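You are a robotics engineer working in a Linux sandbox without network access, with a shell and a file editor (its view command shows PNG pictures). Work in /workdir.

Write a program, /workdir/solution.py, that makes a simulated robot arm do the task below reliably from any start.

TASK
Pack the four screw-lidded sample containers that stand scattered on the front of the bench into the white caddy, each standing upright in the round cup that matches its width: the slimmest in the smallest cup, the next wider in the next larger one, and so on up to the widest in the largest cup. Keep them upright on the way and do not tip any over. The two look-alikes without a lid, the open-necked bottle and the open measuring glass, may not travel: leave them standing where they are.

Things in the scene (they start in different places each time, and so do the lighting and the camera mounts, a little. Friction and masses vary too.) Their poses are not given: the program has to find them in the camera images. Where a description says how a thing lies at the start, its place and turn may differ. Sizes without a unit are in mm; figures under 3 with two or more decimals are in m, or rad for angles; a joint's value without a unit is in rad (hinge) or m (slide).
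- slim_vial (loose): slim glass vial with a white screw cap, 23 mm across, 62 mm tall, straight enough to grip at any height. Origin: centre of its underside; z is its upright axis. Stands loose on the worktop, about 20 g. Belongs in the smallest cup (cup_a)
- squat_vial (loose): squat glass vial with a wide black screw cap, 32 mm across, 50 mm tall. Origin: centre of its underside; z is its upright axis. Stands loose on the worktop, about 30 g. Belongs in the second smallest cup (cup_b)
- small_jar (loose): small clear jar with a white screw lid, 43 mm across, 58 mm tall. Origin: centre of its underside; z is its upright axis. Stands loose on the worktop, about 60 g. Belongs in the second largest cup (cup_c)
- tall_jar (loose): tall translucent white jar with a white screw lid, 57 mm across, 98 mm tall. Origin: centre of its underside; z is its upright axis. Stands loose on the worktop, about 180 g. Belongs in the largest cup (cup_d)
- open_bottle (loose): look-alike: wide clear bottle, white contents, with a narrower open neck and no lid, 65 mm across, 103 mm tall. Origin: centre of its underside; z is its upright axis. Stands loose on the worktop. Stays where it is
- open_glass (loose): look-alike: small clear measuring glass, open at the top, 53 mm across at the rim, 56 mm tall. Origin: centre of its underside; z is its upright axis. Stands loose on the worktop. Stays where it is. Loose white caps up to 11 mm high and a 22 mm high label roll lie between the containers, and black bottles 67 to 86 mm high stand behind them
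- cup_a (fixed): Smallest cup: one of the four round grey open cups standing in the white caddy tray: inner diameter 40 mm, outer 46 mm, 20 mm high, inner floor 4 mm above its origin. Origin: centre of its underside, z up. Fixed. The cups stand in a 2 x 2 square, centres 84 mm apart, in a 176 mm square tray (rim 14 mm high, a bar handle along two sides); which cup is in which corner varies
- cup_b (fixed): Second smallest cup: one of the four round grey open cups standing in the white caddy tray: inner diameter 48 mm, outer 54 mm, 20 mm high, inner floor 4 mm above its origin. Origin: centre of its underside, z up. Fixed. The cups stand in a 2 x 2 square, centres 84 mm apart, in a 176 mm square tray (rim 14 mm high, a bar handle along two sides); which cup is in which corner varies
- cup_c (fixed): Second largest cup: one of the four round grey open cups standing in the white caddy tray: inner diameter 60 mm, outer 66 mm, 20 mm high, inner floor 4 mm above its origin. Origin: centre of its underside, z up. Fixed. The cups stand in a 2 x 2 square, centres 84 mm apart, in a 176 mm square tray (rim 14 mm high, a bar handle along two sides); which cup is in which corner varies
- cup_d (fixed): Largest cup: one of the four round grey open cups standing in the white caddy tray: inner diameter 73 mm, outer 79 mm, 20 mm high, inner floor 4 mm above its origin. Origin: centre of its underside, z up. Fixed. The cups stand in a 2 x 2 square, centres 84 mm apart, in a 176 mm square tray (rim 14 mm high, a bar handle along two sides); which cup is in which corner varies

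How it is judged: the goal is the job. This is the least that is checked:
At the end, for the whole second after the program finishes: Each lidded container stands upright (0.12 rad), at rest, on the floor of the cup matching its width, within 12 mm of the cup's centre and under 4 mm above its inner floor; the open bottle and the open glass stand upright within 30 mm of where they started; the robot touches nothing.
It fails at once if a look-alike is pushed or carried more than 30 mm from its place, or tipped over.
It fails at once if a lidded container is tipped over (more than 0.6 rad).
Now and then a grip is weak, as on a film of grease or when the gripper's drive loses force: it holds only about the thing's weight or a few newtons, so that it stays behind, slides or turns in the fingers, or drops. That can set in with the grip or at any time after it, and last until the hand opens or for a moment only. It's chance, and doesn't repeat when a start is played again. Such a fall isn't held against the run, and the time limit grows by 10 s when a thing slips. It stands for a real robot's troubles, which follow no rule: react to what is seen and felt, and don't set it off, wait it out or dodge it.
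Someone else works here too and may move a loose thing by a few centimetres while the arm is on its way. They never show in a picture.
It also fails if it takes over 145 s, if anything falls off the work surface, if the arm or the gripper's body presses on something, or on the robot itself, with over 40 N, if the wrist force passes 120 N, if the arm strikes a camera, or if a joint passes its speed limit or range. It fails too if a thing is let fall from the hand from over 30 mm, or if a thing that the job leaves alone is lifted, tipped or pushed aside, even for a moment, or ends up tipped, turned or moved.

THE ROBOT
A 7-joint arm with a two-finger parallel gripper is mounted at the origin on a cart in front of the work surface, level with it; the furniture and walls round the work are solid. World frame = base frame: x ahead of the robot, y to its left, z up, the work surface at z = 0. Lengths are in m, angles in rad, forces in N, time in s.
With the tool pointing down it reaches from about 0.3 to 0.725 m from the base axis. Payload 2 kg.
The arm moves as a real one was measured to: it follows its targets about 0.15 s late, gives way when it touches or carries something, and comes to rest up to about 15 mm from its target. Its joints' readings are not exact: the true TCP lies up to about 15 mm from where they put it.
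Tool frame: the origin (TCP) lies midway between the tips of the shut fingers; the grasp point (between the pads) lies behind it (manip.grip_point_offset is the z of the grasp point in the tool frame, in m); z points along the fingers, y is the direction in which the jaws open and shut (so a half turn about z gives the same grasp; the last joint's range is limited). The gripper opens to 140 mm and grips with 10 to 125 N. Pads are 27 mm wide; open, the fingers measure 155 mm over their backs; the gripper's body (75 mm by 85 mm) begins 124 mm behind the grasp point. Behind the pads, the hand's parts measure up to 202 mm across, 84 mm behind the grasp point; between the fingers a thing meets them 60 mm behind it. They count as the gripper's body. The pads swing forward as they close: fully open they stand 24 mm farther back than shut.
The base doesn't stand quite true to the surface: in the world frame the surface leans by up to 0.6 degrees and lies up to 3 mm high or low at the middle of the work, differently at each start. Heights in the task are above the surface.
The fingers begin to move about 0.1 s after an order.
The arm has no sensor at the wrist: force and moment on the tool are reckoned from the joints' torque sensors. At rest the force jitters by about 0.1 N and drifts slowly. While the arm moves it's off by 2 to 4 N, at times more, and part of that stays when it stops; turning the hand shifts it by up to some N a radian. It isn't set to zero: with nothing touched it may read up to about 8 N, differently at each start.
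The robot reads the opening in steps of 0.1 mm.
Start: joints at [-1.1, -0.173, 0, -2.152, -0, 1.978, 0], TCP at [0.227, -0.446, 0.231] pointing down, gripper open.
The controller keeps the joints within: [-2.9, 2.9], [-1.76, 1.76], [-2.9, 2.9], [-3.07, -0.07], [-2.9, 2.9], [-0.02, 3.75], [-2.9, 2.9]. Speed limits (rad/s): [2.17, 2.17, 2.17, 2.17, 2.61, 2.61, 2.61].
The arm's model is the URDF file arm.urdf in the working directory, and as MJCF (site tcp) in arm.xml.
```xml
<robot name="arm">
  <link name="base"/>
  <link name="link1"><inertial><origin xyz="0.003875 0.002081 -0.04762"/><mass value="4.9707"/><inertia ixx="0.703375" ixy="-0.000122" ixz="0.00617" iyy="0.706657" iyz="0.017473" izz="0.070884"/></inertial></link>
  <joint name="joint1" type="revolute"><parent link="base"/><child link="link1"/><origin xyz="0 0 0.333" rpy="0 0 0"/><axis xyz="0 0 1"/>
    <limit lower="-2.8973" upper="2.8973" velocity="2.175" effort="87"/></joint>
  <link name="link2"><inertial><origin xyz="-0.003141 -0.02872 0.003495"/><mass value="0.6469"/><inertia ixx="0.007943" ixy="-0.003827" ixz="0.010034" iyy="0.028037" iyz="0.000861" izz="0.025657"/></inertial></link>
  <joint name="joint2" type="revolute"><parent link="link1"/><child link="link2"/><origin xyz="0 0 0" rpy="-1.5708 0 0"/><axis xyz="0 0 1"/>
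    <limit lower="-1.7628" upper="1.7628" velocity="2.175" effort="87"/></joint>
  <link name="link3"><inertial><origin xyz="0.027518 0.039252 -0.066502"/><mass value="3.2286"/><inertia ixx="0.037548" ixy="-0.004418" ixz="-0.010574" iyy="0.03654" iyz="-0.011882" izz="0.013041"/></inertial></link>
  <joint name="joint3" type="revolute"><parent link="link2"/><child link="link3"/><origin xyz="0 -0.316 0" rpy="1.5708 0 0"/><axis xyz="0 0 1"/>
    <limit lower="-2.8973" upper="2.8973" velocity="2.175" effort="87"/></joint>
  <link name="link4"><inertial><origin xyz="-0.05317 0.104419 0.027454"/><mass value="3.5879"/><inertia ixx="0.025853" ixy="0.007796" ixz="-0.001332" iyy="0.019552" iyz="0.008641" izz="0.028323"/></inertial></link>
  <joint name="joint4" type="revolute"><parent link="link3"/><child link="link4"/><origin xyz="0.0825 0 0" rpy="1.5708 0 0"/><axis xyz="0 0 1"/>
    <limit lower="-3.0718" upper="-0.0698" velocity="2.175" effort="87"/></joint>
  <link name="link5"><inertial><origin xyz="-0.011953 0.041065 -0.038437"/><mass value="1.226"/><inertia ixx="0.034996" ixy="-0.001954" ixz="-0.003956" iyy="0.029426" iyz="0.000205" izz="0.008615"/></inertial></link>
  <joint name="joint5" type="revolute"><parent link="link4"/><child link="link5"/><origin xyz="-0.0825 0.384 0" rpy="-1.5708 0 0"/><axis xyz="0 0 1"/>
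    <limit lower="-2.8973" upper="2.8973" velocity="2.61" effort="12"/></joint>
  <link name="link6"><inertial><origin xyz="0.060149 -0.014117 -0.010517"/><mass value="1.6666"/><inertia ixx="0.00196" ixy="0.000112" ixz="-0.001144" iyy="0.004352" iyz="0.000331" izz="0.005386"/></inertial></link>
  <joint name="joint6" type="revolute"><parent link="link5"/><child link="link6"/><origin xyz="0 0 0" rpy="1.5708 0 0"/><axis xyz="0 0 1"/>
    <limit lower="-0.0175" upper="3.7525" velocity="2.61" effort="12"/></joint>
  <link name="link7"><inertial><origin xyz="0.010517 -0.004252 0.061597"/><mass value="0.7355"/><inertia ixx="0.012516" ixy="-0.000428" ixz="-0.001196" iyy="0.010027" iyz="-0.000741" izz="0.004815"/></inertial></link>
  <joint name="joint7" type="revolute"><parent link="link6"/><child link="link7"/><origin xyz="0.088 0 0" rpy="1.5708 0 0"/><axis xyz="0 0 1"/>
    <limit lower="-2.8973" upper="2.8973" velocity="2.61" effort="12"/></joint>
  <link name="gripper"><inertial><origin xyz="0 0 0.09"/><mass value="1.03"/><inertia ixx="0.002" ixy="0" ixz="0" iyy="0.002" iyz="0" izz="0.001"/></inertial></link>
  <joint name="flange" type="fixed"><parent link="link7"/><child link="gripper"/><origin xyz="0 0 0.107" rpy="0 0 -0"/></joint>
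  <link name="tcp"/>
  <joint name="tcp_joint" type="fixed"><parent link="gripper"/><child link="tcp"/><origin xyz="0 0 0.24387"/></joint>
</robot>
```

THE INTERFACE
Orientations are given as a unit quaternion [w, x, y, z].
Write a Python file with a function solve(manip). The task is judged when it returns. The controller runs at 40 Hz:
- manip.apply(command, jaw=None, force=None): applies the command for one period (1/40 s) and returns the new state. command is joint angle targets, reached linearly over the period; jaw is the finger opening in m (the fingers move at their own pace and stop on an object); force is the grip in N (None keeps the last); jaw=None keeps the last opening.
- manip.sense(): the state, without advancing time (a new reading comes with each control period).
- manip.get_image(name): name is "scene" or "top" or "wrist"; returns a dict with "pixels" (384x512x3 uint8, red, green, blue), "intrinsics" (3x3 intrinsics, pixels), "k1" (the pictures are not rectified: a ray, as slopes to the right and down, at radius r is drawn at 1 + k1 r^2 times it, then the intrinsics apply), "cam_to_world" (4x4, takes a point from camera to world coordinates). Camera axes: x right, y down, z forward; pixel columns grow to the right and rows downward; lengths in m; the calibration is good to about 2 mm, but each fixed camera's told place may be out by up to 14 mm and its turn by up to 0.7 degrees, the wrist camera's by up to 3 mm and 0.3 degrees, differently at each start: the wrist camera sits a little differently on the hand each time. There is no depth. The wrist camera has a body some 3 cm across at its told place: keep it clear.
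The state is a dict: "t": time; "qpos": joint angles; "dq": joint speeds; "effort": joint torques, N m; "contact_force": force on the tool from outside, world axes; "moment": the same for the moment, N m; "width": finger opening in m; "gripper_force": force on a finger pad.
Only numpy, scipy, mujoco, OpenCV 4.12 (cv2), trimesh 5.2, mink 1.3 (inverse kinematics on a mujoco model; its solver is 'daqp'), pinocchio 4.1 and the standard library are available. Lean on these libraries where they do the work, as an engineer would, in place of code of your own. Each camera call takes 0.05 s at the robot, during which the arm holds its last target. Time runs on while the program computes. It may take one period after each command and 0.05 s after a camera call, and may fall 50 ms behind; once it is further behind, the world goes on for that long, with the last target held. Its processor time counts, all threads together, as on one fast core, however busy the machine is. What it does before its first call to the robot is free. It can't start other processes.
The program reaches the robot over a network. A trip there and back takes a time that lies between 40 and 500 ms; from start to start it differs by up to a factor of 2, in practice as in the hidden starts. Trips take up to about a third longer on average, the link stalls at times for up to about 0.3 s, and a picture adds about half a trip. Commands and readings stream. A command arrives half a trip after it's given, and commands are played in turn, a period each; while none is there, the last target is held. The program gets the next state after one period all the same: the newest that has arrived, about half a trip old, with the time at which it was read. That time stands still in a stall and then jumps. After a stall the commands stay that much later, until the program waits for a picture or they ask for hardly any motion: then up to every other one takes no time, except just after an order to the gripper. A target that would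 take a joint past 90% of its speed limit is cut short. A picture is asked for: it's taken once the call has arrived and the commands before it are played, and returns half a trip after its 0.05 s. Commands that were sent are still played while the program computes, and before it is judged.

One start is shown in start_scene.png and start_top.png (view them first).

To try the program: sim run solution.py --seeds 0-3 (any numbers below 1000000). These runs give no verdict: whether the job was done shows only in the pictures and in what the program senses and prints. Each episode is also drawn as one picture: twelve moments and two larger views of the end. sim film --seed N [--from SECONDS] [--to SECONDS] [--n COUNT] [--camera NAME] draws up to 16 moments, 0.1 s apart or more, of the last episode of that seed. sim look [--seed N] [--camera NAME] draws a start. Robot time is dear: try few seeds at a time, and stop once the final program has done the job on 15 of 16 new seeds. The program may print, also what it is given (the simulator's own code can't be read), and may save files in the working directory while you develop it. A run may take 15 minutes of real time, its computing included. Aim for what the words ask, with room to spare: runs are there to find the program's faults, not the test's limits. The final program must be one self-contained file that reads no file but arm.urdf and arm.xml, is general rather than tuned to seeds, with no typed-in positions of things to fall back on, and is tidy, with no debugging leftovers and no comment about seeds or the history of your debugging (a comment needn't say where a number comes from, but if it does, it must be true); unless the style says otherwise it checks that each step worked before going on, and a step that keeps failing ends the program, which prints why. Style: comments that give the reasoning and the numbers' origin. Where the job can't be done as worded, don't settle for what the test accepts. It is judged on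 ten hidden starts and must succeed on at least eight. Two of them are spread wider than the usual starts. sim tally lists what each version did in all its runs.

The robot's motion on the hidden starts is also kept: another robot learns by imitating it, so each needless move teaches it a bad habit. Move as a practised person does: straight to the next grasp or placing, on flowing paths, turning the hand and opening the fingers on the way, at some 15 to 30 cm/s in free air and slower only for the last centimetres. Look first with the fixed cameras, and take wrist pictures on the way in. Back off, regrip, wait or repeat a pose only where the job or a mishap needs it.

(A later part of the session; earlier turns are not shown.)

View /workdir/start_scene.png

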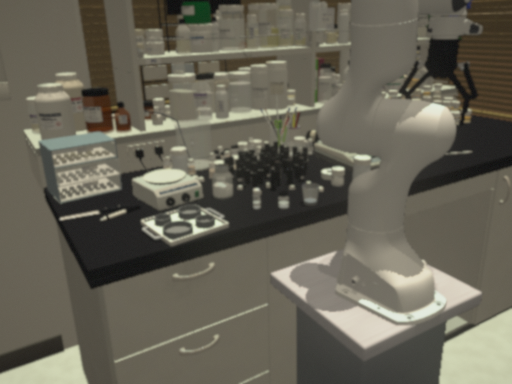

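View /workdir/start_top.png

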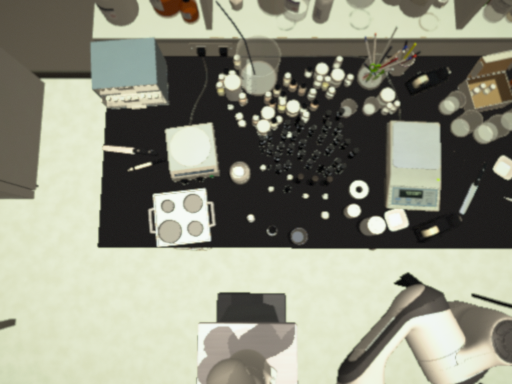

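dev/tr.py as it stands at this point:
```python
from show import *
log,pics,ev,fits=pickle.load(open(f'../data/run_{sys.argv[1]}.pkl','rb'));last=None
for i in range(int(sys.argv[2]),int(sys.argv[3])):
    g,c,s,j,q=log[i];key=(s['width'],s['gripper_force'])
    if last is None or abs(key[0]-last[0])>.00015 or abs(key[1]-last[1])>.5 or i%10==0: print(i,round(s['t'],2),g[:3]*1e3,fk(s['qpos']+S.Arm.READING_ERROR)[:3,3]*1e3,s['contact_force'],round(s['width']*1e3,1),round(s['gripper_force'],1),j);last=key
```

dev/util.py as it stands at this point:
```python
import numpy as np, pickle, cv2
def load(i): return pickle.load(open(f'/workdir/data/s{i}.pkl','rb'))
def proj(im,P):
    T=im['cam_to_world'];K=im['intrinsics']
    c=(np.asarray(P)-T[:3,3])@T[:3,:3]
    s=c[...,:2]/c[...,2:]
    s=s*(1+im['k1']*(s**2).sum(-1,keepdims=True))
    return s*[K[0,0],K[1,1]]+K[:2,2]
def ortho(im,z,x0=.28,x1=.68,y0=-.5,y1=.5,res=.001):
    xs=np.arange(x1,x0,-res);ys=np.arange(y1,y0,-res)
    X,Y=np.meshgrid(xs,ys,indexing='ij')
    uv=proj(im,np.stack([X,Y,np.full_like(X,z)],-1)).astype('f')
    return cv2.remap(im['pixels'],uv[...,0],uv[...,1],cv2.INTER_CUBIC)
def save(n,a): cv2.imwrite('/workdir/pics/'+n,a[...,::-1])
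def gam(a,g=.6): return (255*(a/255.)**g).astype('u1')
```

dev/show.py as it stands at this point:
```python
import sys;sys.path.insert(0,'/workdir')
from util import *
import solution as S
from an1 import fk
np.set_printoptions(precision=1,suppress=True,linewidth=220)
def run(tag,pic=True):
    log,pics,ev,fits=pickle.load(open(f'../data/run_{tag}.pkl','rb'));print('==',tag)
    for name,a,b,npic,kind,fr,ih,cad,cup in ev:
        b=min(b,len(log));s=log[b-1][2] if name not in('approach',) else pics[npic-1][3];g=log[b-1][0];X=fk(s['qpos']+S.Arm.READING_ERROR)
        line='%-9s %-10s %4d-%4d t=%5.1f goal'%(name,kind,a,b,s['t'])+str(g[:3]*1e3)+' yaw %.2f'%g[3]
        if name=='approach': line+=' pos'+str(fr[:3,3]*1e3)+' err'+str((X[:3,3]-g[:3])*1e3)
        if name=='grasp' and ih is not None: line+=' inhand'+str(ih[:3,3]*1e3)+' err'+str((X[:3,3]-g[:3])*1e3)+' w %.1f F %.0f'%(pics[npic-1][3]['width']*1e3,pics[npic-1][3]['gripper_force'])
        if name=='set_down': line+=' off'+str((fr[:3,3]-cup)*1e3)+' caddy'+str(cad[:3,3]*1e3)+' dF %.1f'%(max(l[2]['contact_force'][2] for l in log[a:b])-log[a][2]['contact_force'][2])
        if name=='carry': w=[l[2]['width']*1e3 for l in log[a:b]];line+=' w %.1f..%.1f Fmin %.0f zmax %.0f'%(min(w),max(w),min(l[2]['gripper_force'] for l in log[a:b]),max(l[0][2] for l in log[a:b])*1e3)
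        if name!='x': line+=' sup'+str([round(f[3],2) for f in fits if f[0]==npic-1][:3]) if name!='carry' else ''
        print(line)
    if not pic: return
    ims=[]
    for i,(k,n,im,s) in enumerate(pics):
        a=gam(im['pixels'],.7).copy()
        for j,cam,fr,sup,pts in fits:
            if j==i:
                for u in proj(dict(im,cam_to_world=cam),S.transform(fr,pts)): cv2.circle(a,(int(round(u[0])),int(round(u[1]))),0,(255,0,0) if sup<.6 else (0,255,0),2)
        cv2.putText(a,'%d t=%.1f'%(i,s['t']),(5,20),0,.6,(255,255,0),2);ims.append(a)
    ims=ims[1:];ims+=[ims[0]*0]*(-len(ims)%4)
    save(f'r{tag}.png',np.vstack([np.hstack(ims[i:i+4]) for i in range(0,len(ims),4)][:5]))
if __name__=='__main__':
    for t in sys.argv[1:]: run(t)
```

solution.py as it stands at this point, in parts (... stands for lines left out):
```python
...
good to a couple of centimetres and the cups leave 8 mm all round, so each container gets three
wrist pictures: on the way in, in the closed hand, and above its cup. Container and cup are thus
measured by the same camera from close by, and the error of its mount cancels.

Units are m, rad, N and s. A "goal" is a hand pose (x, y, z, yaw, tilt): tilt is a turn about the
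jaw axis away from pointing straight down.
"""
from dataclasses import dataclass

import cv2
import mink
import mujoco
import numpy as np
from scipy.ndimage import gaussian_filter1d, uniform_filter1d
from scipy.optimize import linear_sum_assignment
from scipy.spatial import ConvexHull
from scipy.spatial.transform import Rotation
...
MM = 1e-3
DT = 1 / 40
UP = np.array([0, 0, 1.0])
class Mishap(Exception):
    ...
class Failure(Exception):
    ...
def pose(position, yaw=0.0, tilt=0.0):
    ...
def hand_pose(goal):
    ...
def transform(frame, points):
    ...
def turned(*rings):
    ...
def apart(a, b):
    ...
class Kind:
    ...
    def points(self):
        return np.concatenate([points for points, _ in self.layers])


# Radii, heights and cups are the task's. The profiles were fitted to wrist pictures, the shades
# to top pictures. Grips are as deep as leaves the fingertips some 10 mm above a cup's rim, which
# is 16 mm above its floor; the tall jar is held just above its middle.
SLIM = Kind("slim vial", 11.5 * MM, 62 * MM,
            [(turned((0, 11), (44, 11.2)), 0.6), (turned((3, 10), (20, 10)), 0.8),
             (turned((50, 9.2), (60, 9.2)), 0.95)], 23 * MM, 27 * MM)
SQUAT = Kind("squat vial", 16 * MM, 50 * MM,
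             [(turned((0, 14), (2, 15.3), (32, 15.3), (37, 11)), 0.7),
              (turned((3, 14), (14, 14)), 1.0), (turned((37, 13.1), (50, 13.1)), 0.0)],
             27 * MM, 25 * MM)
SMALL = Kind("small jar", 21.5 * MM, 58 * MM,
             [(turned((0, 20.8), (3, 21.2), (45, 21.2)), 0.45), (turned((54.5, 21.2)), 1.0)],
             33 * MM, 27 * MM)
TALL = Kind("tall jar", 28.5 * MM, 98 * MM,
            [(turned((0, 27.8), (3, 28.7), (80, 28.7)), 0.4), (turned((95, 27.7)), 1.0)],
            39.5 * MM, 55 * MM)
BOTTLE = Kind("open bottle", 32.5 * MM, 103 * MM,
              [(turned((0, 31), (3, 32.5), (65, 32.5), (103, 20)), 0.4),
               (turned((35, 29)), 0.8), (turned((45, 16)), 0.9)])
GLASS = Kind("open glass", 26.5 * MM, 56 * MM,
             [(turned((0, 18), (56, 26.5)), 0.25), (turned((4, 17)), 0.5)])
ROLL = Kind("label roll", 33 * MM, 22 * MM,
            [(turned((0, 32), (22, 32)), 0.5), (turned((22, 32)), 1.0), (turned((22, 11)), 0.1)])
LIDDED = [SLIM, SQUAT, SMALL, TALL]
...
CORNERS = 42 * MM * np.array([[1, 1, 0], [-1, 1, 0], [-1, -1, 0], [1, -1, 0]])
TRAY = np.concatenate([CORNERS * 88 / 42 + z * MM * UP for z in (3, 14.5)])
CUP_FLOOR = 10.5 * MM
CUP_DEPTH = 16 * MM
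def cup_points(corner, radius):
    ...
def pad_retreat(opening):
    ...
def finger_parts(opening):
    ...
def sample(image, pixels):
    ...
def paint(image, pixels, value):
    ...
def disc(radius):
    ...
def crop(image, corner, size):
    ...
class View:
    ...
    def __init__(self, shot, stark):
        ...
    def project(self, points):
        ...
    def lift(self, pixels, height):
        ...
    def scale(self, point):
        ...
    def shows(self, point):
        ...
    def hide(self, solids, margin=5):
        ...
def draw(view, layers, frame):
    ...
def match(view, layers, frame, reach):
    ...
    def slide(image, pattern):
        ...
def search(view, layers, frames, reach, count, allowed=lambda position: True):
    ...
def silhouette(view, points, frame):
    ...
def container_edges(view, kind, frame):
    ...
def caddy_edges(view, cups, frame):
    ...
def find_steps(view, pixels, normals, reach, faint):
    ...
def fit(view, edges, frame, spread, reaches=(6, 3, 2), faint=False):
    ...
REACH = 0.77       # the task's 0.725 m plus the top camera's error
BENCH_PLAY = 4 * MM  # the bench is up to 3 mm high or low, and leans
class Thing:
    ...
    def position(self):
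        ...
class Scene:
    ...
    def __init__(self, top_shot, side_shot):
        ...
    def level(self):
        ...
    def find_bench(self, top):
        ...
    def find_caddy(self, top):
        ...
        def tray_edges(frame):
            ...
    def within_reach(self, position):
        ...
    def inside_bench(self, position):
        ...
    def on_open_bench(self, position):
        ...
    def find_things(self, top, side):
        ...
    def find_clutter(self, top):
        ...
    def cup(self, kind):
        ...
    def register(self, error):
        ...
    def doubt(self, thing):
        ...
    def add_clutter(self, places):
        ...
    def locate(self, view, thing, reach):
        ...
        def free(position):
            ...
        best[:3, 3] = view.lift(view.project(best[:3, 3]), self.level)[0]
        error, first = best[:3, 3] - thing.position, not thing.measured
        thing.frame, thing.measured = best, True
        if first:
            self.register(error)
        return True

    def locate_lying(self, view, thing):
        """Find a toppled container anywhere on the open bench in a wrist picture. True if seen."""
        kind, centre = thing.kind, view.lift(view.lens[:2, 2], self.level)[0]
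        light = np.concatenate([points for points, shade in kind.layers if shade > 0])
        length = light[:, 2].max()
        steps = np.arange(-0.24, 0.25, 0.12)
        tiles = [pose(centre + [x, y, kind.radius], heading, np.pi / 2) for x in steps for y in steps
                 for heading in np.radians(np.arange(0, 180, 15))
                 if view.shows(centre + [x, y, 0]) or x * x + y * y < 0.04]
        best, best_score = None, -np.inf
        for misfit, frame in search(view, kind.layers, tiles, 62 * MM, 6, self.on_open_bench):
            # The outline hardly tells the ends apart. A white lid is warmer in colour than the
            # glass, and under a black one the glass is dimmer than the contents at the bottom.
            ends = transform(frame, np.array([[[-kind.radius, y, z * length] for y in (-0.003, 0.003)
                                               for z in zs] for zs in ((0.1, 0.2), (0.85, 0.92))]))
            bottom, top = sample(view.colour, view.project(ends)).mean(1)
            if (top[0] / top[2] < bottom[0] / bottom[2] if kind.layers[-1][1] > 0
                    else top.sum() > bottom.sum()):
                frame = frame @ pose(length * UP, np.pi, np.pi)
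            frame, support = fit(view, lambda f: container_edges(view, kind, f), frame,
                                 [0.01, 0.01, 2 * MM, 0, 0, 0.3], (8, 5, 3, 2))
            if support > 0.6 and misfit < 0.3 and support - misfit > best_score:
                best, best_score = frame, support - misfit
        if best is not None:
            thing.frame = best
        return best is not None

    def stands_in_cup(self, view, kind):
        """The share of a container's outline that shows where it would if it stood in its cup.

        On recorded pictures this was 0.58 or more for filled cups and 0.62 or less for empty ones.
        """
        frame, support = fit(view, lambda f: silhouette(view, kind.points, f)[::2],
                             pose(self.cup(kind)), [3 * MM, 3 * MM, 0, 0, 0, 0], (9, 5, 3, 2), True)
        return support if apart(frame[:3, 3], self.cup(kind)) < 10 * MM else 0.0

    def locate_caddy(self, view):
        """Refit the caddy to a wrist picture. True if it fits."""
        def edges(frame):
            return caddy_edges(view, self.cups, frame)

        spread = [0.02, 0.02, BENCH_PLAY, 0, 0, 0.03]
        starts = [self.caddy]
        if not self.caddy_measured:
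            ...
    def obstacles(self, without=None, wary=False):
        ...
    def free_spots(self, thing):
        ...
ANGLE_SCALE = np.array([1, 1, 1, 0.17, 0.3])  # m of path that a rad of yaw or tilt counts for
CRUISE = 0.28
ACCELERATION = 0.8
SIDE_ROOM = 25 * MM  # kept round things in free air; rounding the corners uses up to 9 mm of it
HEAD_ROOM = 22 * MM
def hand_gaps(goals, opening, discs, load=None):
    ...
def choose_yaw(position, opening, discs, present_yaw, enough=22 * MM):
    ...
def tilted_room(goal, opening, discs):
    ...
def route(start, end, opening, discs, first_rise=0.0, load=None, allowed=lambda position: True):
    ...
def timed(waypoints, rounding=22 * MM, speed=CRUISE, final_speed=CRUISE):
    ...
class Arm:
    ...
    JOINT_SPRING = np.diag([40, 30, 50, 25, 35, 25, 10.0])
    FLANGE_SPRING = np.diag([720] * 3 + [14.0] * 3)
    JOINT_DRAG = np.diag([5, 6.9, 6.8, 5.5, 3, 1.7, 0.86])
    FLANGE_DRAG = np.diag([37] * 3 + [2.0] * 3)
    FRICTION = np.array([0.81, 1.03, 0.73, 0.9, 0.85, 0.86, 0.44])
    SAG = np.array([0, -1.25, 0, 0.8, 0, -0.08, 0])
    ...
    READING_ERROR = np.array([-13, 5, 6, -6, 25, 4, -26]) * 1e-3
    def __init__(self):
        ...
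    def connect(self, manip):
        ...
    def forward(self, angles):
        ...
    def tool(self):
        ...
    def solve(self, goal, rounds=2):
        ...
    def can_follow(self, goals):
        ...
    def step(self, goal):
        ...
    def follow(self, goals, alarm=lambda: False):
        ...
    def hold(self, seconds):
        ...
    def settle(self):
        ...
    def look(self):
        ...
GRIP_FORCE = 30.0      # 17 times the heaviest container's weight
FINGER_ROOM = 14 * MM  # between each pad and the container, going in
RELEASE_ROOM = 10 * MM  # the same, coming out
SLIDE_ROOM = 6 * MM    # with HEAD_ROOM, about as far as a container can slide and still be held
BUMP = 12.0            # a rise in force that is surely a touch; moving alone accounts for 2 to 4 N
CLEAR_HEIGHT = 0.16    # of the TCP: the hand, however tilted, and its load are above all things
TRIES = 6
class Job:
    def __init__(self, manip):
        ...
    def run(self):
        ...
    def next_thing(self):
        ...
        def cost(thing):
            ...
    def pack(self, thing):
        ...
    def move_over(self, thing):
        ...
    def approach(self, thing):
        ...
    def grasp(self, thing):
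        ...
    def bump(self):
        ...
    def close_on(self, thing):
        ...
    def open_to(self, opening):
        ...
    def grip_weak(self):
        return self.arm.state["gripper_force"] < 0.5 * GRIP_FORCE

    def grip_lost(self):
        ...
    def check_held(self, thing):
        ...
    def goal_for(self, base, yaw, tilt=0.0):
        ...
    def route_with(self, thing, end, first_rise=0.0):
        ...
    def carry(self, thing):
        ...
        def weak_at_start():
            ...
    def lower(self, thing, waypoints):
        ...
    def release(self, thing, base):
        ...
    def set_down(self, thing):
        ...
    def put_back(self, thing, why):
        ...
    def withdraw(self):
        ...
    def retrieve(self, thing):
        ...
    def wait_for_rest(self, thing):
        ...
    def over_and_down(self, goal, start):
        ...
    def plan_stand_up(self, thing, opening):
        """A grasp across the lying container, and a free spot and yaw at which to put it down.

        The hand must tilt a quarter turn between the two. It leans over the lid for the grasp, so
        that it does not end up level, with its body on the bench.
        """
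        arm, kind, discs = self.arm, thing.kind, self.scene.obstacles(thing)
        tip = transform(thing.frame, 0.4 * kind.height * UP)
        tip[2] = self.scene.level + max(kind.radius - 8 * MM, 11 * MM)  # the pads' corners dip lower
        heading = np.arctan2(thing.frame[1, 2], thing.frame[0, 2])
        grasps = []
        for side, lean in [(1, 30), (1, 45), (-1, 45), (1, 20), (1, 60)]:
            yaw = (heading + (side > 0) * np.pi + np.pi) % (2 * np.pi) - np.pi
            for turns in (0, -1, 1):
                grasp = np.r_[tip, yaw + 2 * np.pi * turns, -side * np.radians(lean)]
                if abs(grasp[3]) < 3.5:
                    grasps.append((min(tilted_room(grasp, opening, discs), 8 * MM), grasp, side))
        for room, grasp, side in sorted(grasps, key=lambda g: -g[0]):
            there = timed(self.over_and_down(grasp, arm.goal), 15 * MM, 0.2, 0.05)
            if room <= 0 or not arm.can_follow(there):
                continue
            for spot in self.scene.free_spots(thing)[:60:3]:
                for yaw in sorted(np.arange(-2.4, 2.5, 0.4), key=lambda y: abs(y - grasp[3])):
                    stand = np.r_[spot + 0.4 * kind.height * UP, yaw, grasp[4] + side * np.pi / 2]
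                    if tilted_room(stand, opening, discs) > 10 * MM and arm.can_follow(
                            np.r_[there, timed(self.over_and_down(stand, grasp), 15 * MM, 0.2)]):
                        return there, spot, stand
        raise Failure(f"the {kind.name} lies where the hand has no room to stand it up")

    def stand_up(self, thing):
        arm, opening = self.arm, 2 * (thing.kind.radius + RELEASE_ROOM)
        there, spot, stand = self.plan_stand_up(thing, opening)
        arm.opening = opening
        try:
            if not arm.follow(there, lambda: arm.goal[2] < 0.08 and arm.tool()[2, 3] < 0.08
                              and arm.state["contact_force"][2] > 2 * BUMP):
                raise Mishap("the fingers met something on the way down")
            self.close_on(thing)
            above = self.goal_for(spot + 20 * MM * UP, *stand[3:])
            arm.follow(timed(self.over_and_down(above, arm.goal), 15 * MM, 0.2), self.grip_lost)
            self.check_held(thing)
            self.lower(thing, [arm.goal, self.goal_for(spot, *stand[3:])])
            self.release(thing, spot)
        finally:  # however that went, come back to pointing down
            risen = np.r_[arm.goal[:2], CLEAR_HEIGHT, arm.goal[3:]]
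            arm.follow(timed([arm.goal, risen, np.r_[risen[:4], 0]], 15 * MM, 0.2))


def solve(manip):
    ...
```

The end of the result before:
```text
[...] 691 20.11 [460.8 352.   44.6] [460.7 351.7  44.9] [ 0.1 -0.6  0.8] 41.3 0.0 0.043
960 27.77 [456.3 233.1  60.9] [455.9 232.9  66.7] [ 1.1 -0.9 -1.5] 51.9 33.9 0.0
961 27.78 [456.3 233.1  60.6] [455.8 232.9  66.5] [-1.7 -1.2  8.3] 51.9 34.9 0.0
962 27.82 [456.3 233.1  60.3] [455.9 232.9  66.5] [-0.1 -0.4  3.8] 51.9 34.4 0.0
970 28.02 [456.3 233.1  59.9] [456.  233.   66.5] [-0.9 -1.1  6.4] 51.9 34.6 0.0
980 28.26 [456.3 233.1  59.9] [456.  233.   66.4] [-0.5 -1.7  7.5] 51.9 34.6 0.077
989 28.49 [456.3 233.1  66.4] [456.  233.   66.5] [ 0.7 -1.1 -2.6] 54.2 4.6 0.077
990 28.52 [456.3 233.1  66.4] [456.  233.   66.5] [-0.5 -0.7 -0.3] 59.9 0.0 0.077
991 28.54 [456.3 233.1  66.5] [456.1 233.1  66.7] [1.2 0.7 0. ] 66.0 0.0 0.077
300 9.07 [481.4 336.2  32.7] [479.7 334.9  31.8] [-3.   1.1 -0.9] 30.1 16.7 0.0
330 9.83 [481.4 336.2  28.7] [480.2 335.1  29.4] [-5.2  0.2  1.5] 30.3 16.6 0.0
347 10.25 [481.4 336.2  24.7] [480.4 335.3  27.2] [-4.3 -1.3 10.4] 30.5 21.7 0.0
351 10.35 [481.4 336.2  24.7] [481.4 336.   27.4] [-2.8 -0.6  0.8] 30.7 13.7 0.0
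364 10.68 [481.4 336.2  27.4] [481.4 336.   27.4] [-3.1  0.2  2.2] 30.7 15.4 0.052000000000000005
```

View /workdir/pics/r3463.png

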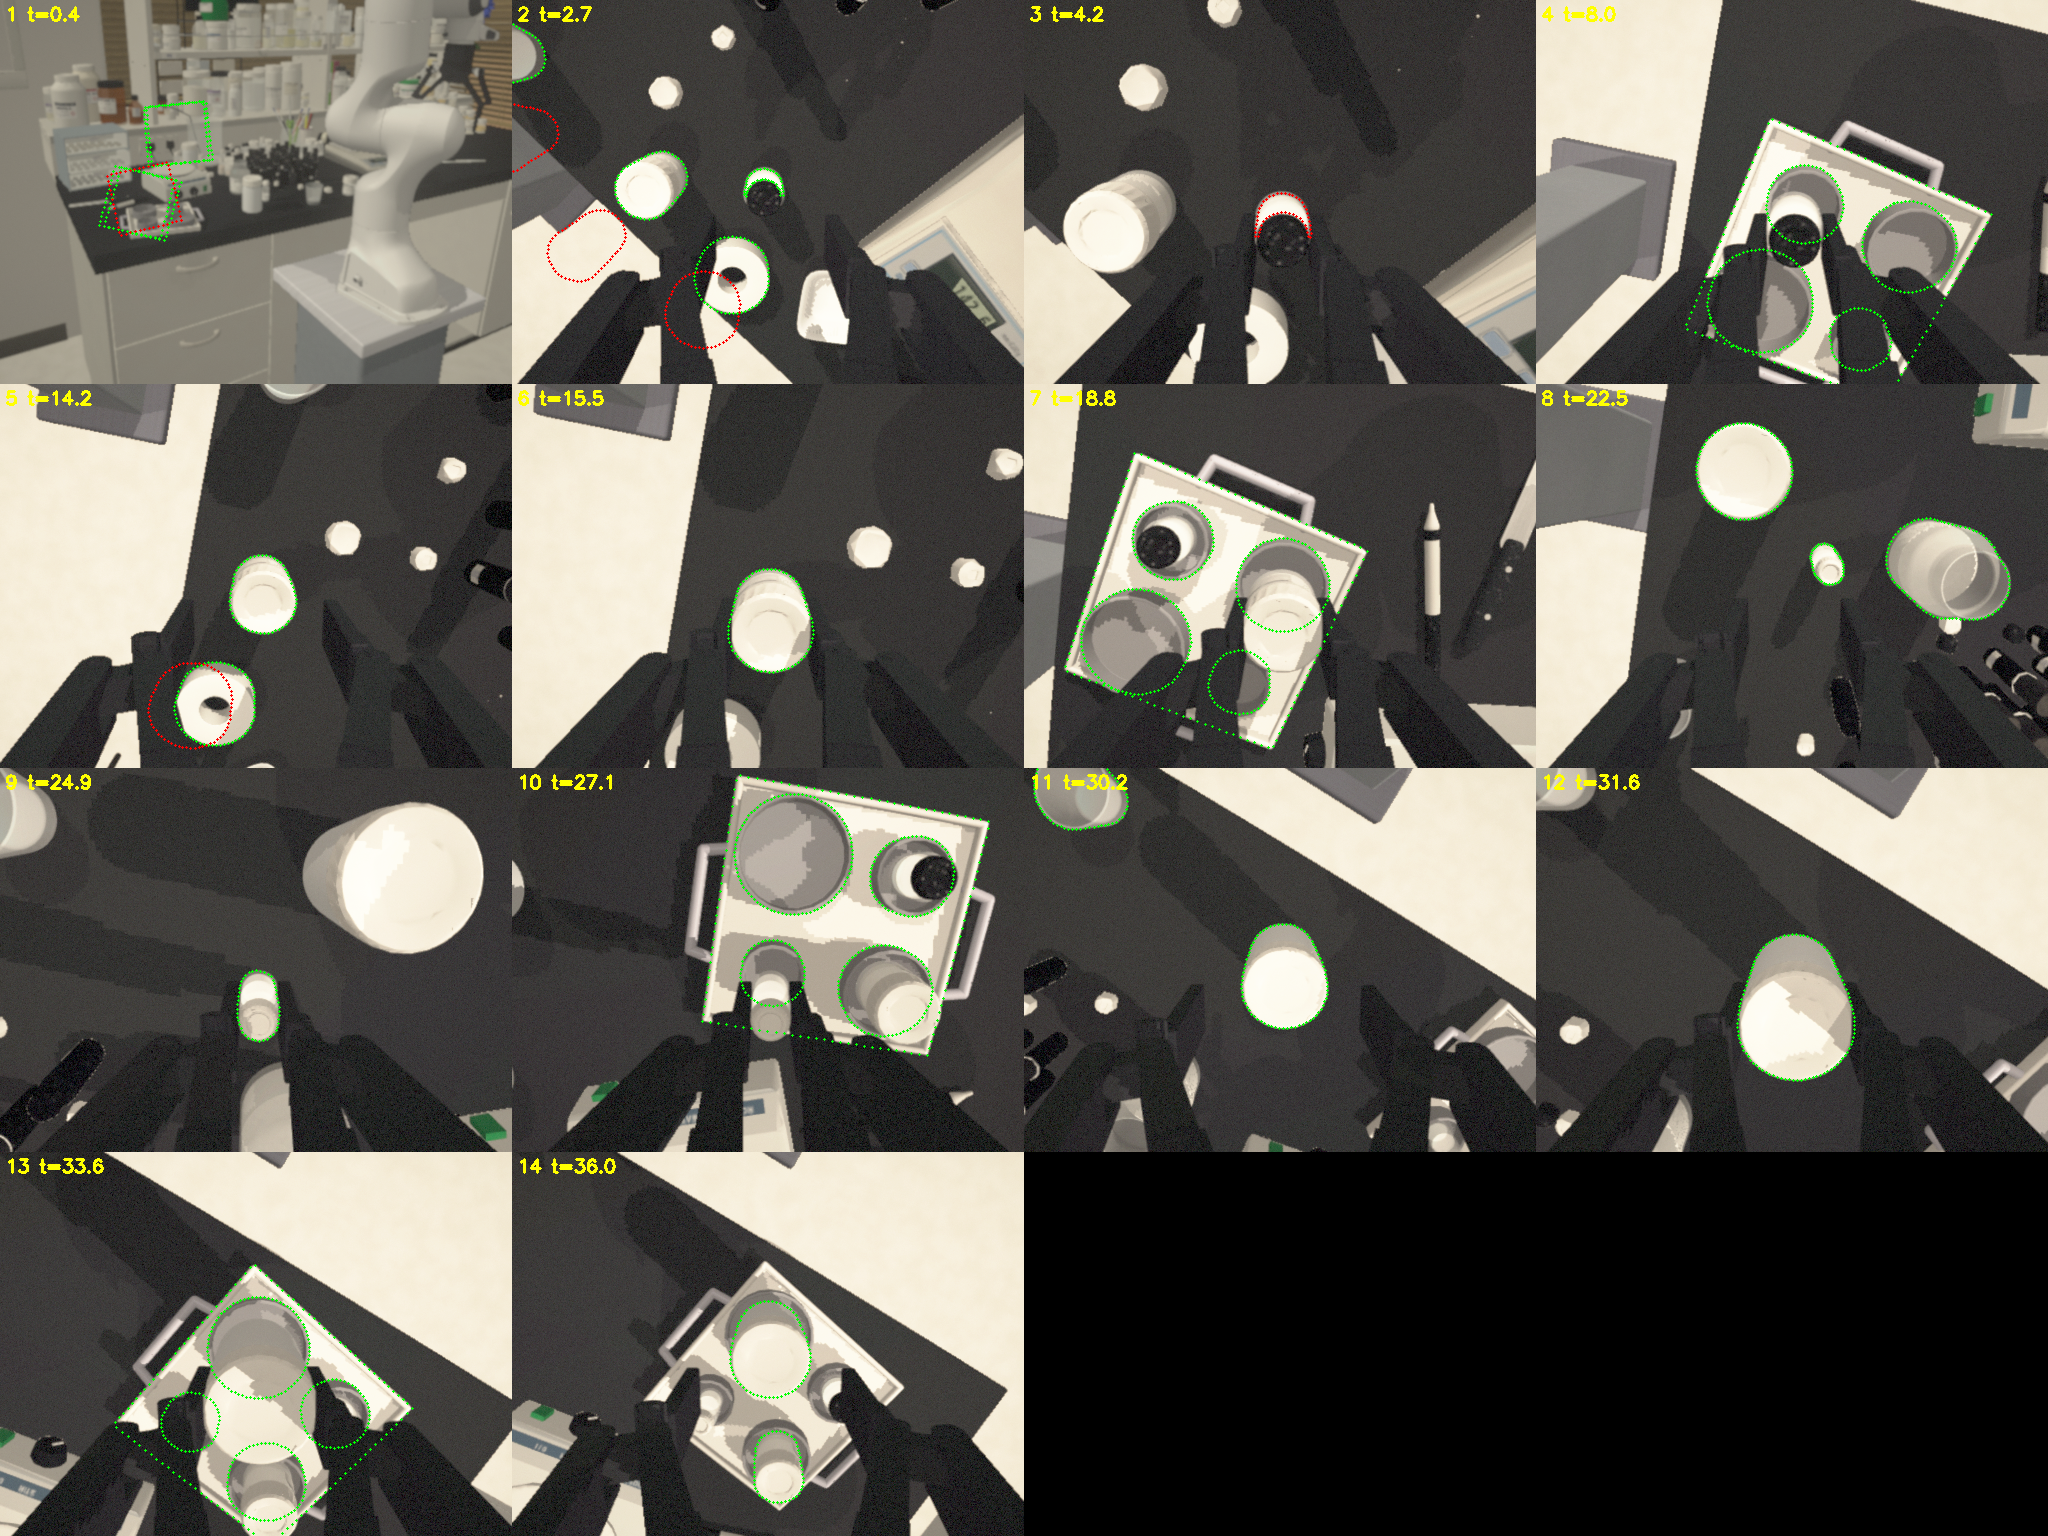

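```bash
cd /workdir/dev; cat > z.py <<'E'
from show import *
ims=[]
for tag in sys.argv[1:]:
    log,pics,ev,fits=pickle.load(open(f'../data/run_{tag}.pkl','rb'))
    for name,a,b,npic,kind,fr,ih,cad,cup in ev:
        if name=='grasp' and kind=='squat vial':
            i=npic-1;im=pics[i][2];a=gam(im['pixels'],.7)[150:290,200:320];a=cv2.resize(a,None,fx=4,fy=4,interpolation=cv2.INTER_CUBIC)
            for j,cam,fr,sup,pts in fits:
                if j==i:
                    for u in proj(dict(im,cam_to_world=cam),S.transform(fr,pts)): cv2.circle(a,(int((u[0]-200+.5)*4),int((u[1]-150+.5)*4)),1,(255,0,0),1)
                    cv2.putText(a,'%.2f'%sup,(5,20),0,.6,(255,255,0),2)
            ims.append(a)
save('z.png',np.hstack(ims))
E
python z.py 3463 7951 3218 7364; python tr.py 3463 105 260
```

View /workdir/pics/z.png

```text
105 3.54 [ 497.8 -375.7   26.2] [ 495.7 -376.5   35.8] [-6.5 -1.9 -1.1] 59.6 0.0 0.0595620874252684
110 3.67 [ 497.8 -375.7   25.8] [ 496.  -376.5   27.7] [-5.2 -1.8 -1.3] 59.6 0.0 0.0
118 3.87 [ 497.8 -375.7   25.8] [ 496.  -376.3   25.5] [-5.4 -2.4 -1.3] 55.5 0.0 0.0
119 3.89 [ 497.8 -375.7   25.8] [ 496.  -376.3   25.5] [-5.1 -2.5 -1.1] 49.6 0.0 0.0
120 3.92 [ 497.8 -375.7   25.8] [ 496.  -376.3   25.4] [-4.8 -2.6 -1.1] 43.5 0.0 0.0
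121 4.17 [ 497.8 -375.7   25.9] [ 496.4 -376.5   25.6] [-3.7 -1.   2.5] 29.2 29.5 0.0
125 4.27 [ 497.8 -375.7   28.6] [ 496.4 -376.6   25.6] [-3.9 -1.1  1.2] 29.5 25.7 0.0
126 4.3 [ 497.8 -375.7   30.3] [ 496.3 -376.5   25.5] [-4.1 -0.6  0.7] 30.0 19.1 0.0
127 4.32 [ 497.8 -375.7   32.5] [ 496.3 -376.5   25.5] [-4.7 -0.7  2.1] 30.1 17.5 0.0
128 4.35 [ 497.8 -375.6   35.3] [ 496.3 -376.5   25.4] [-4.5 -0.9  1.3] 30.1 17.0 0.0
130 4.39 [ 497.8 -375.5   42.3] [ 496.3 -376.5   25.5] [-4.3 -0.8  1.2] 30.1 16.7 0.0
140 4.64 [ 497.4 -360.5   96.2] [ 497.2 -377.    50.8] [-3.7 -2.2 -1.1] 30.1 16.7 0.0
150 4.89 [ 495.6 -302.1  124.1] [ 497.5 -352.3  108.4] [-4.4 -3.5  1.3] 30.1 16.7 0.0
160 5.13 [ 493.6 -234.8  139.4] [ 493.7 -287.   125.3] [-5.  -0.8 -0.7] 30.1 16.6 0.0
170 5.39 [ 491.6 -168.3  152.9] [ 492.3 -219.4  142.3] [-5.  -0.3 -1.8] 30.1 16.7 0.0
180 5.64 [ 489.6 -101.5  155.8] [ 490.  -152.6  154.4] [-4.4 -1.2 -0.9] 30.1 16.7 0.0
190 5.89 [487.7 -35.1 155.8] [487.3 -86.  155. ] [-5.6 -1.6 -2.6] 30.1 16.7 0.0
200 6.15 [485.7  31.1 155.8] [485.6 -17.9 155.2] [-2.8 -1.4 -0.1] 30.1 16.6 0.0
210 6.39 [483.7  97.6 153.9] [482.8  45.8 155.3] [-2.5 -1.8  0.4] 30.1 16.7 0.0
220 6.63 [481.7 163.1 138. ] [481.5 109.8 152.3] [-1.4 -0.4  1.3] 30.1 16.7 0.0
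230 6.9 [479.8 228.4 117.2] [479.9 178.9 131.4] [-1.8 -0.8 -1. ] 30.1 16.6 0.0
240 7.06 [477.8 294.   96.2] [479.  220.2 118.6] [-3.6  1.4 -0.2] 30.1 16.7 0.0
250 7.39 [476.6 333.9  83.5] [478.5 286.9  94.6] [-3.7  2.7 -0.6] 30.1 16.6 0.0
```

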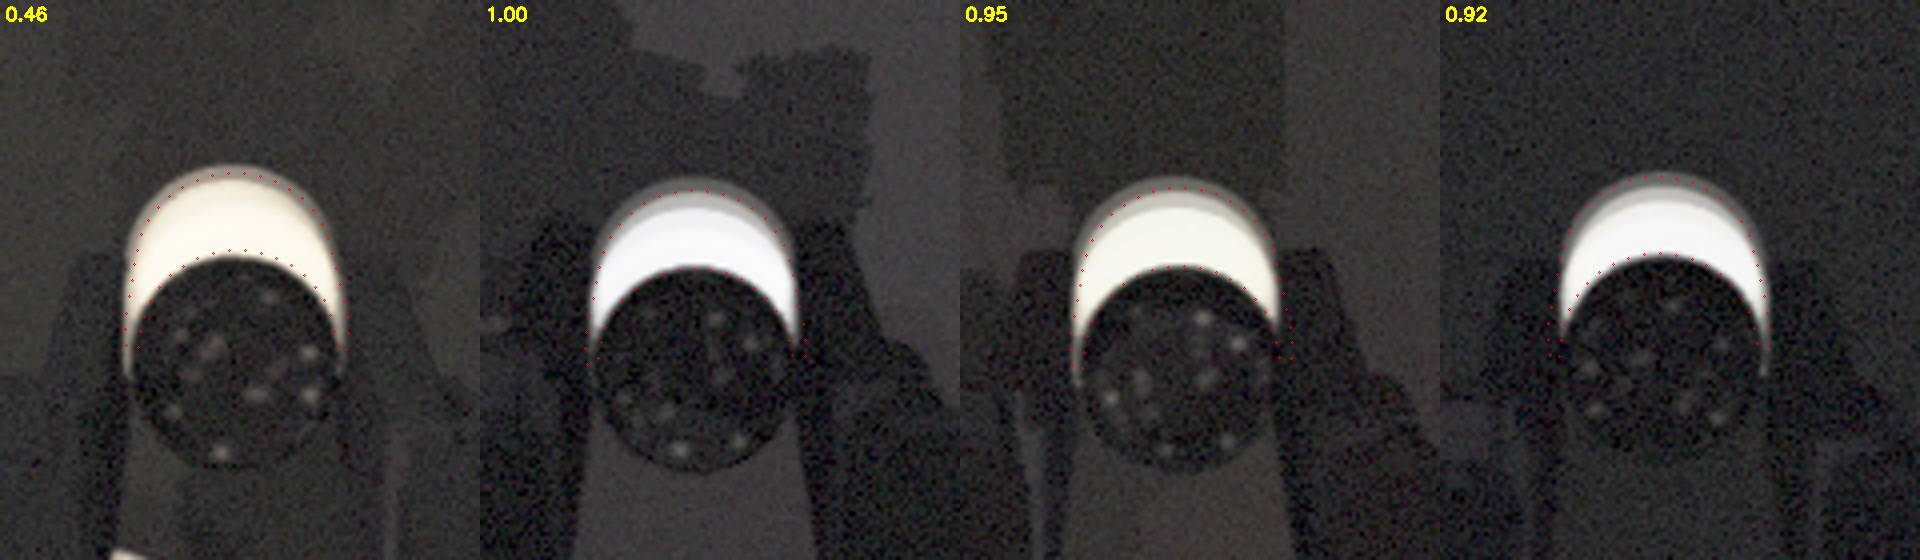

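```bash
cd /workdir/dev; cat > z2.py <<'E'
from show import *
ims=[]
for tag in sys.argv[1:]:
    log,pics,ev,fits=pickle.load(open(f'../data/run_{tag}.pkl','rb'))
    ims.append(cv2.resize(gam(pics[-1][2]['pixels'],.7),None,fx=1.3,fy=1.3))
save('z.png',np.hstack(ims))
E
python z2.py 4412 8486 7657; cat replay.py; ls -t ../data | head -20
```

View /workdir/pics/z.png

```text
import sys;sys.path.insert(0,'/workdir')
import os;os.chdir('/workdir')
import pickle,numpy as np,solution as S
class Play:
    def __init__(s,tag): s.log,s.pics,_,_=pickle.load(open(f'data/run_{tag}.pkl','rb'));s.i=0;s.j=0;s.st=pickle.load(open('data/s0.pkl','rb'))['s']
    def sense(s): return s.st
    def apply(s,c,j=None,f=None): s.st=s.log[s.i][2];s.i+=1;return s.st
    def get_image(s,n): p=s.pics[s.j];s.j+=1;s.st=p[3];s.i=p[0];return p[2]
if __name__=='__main__':
  np.set_printoptions(precision=3,suppress=True)
  otr=S.tilted_room;ocf=S.Arm.can_follow;n=[0]
  def tr(g,o,d):
    r=otr(g,o,d);n[0]+=1
    if n[0]<12: print('room',g,round(r,4))
    return r
  def cf(a,g):
    r=ocf(a,g);print('follow',g[-1],r);return r
  S.tilted_room=tr;S.Arm.can_follow=cf
  for t in sys.argv[1:]:
    n[0]=0
    try: S.solve(Play(t))
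    except IndexError: print('end of log')
run_3463.pkl
run_7951.pkl
run_3218.pkl
run_7364.pkl
run_7657.pkl
run_4412.pkl
run_8486.pkl
s139.pkl
s138.pkl
s137.pkl
s136.pkl
s135.pkl
s134.pkl
s132.pkl
s133.pkl
s131.pkl
s130.pkl
s129.pkl
s128.pkl
s127.pkl
```

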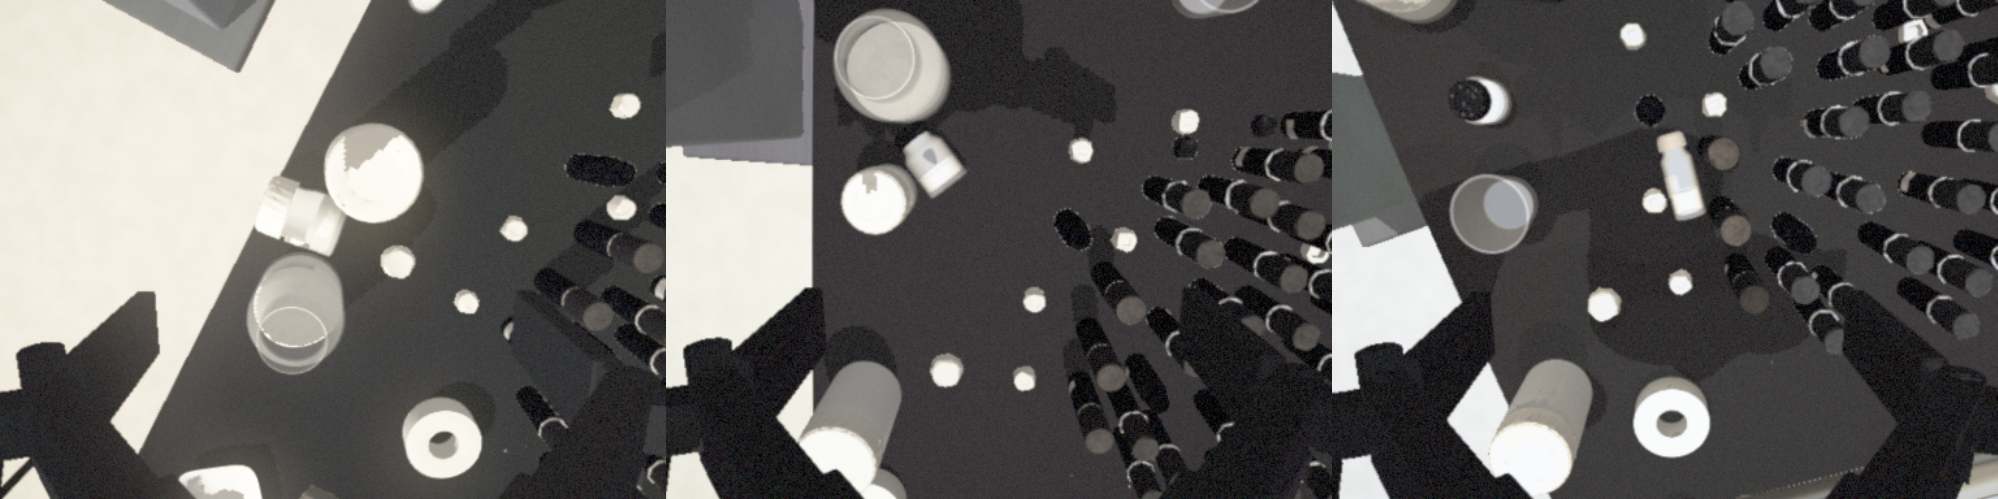

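```bash
cd /workdir; python - <<'E'
s=open('solution.py').read()
a=s.index('    def locate_lying(');b=s.index('    def stands_in_cup(')
s=s[:a]+'''    def locate_lying(self, view, thing):
        """Find a toppled container anywhere on the open bench in a wrist picture. True if seen."""
        kind, discs = thing.kind, self.obstacles(thing)
        view.hide([transform(t.frame, t.kind.points) for t in self.things if t is not thing], 1)
        # Searching by the middle of the light part keeps the place the same whichever way it points.
        middle = max(points[:, 2].max() for points, shade in kind.layers if shade > 0) / 2 * UP
        layers = [(points - middle, shade) for points, shade in kind.layers]

        def free(position):
            tall = discs[discs[:, 3] > self.level + 20 * MM]
            return (self.on_open_bench(position) and view.shows(position)
                    and (apart(tall, position) - tall[:, 2]).min() > 5 * MM)

        centre, steps = view.lift(view.lens[:2, 2], self.level)[0], np.arange(-0.24, 0.25, 0.12)
        tiles = [pose(centre + [x, y, kind.radius], heading, np.pi / 2)
                 for x in steps for y in steps if view.shows(centre + [x, y, 0]) or np.hypot(x, y) < 0.2
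                 for heading in np.radians(np.arange(0, 180, 15))]
        best, best_score = None, -np.inf
        for _, found in search(view, layers, tiles, 62 * MM, 4, free):
            for quarter in range(4):  # the squat ones are nearly as wide as long
                turn = pose(found[:3, 3], quarter * np.pi / 2) @ pose(-found[:3, 3])
                for misfit, frame in match(view, layers, turn @ found, 6 * MM)[:1]:
                    frame, support = fit(view, lambda f: container_edges(view, kind, f),
                                         frame @ pose(-middle), [0.01, 0.01, 2 * MM, 0, 0, 0.3],
                                         (8, 5, 3, 2))
                    # The outline hardly tells the ends apart. A white lid is warmer in colour than
                    # the glass; under a black one the glass is dimmer than the contents are.
                    ends = np.array([[[-kind.radius, y * MM, share * middle[2]] for y in (-3, 3)
                                      for share in shares] for shares in ((0.2, 0.4), (1.7, 1.85))])
                    bottom, top = sample(view.colour, view.project(transform(frame, ends))).mean(1) + 1
                    right_way = (top[0] / top[2] > bottom[0] / bottom[2] if layers[-1][1] > 0
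                                 else top.sum() < bottom.sum())
                    if right_way and support > 0.6 and misfit < 0.3 and support - misfit > best_score:
                        best, best_score = frame, support - misfit
        if best is not None:
            thing.frame = best
        return best is not None

'''+s[b:]
a=s.index('        tip = transform(thing.frame, 0.4');b=s.index('        raise Failure(f"the {kind.name} lies where')
s=s[:a]+'''        heading = np.arctan2(thing.frame[1, 2], thing.frame[0, 2])
        grasps = []
        for share, (side, lean), turns in product(
                (0.45, 0.6, 0.3), [(1, 30), (1, 45), (-1, 45), (1, 20), (1, 60)], (0, -1, 1)):
            tip = transform(thing.frame, share * kind.height * UP)
            tip[2] = self.scene.level + max(kind.radius - 8 * MM, 11 * MM)  # the pads' corners dip lower
            yaw = (heading + (side > 0) * np.pi + np.pi) % (2 * np.pi) + (2 * turns - 1) * np.pi
            grasp = np.r_[tip, yaw, -side * np.radians(lean)]
            if abs(yaw) < 3.5:
                grasps.append((min(tilted_room(grasp, opening, discs), 6 * MM), grasp, side, share))
        spots = self.scene.free_spots(thing)[:60:3]
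        for room, grasp, side, share in sorted(grasps, key=lambda g: -g[0]):
            there = timed(self.over_and_down(grasp, arm.goal), 15 * MM, 0.2, 0.05)
            if room <= 0 or not arm.can_follow(there):
                continue
            for spot, yaw in product(spots, sorted(np.arange(-2.4, 2.5, 0.4),
                                                   key=lambda y: abs(y - grasp[3]))):
                stand = np.r_[spot + share * kind.height * UP, yaw, grasp[4] + side * np.pi / 2]
                if tilted_room(stand, opening, discs) > 10 * MM and arm.can_follow(
                        np.r_[there, timed(self.over_and_down(stand, grasp), 15 * MM, 0.2)]):
                    return there, spot, stand
'''+s[b:]
s=s.replace("from dataclasses import dataclass\n","from dataclasses import dataclass\nfrom itertools import product\n")
s=s.replace("arm, opening = self.arm, 2 * (thing.kind.radius + RELEASE_ROOM)\n        there","arm, opening = self.arm, 2 * (thing.kind.radius + 7 * MM)  # it often lies against something\n        there")
s=s.replace('''        return self.arm.state["gripper_force"] < 0.5 * GRIP_FORCE''','''        """Sound grips read within 2 N of the order; weak ones have read 17 N and less."""
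        return self.arm.state["gripper_force"] < 0.7 * GRIP_FORCE''')
open('solution.py','w').write(s)
E
cd dev; cat > ly.py <<'E'
from replay import *
import cv2,time
from util import *
os.chdir('/workdir/dev')
ims=[];ol=S.Scene.locate_lying
def ll(self,view,thing):
    t=time.process_time();r=ol(self,view,thing);print(thing.kind.name,r,np.round(thing.position,3),np.round(thing.frame[:3,2],2),round(time.process_time()-t,2))
    a=gam(view.colour.astype(np.uint8),.7).copy()
    if r:
        for u in view.project(S.transform(thing.frame,S.container_edges(view,thing.kind,thing.frame)[0])): cv2.circle(a,tuple(int(round(x)) for x in u),0,(0,255,0),2)
        p=view.project(S.transform(thing.frame,np.array([[0,0,0],[0,0,thing.kind.height]]))).astype(int);cv2.arrowedLine(a,tuple(map(int,p[0])),tuple(map(int,p[1])),(255,0,0),1)
    ims.append(a);return r
S.Scene.locate_lying=ll
for t in sys.argv[1:]:
    os.chdir('/workdir')
    try: S.solve(Play(t))
    except IndexError: print('end of log')
os.chdir('/workdir/dev');ims+=[ims[0]*0]*(-len(ims)%4)
save('z.png',np.vstack([np.hstack(ims[i:i+4]) for i in range(0,len(ims),4)][:4]))
E
python ly.py 4412 8486 7657
```

View /workdir/pics/z.png

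```text
small jar: it dropped
small jar False [ 0.441 -0.263 -0.   ] [0. 0. 1.] 0.33
small jar False [ 0.441 -0.263 -0.   ] [0. 0. 1.] 0.33
stopped: the small jar is neither on the open bench nor upright in its cup
squat vial: it dropped
squat vial True [ 0.494 -0.114  0.017] [-0.65  0.76 -0.  ] 0.35
squat vial True [ 0.494 -0.114  0.017] [-0.65  0.76 -0.  ] 0.37
stopped: the squat vial lies where the hand has no room to stand it up
slim vial: it dropped
slim vial True [ 0.585 -0.219  0.012] [0.07 1.   0.  ] 0.31
slim vial True [ 0.584 -0.219  0.012] [0.07 1.   0.  ] 0.31
stopped: the slim vial lies where the hand has no room to stand it up
```

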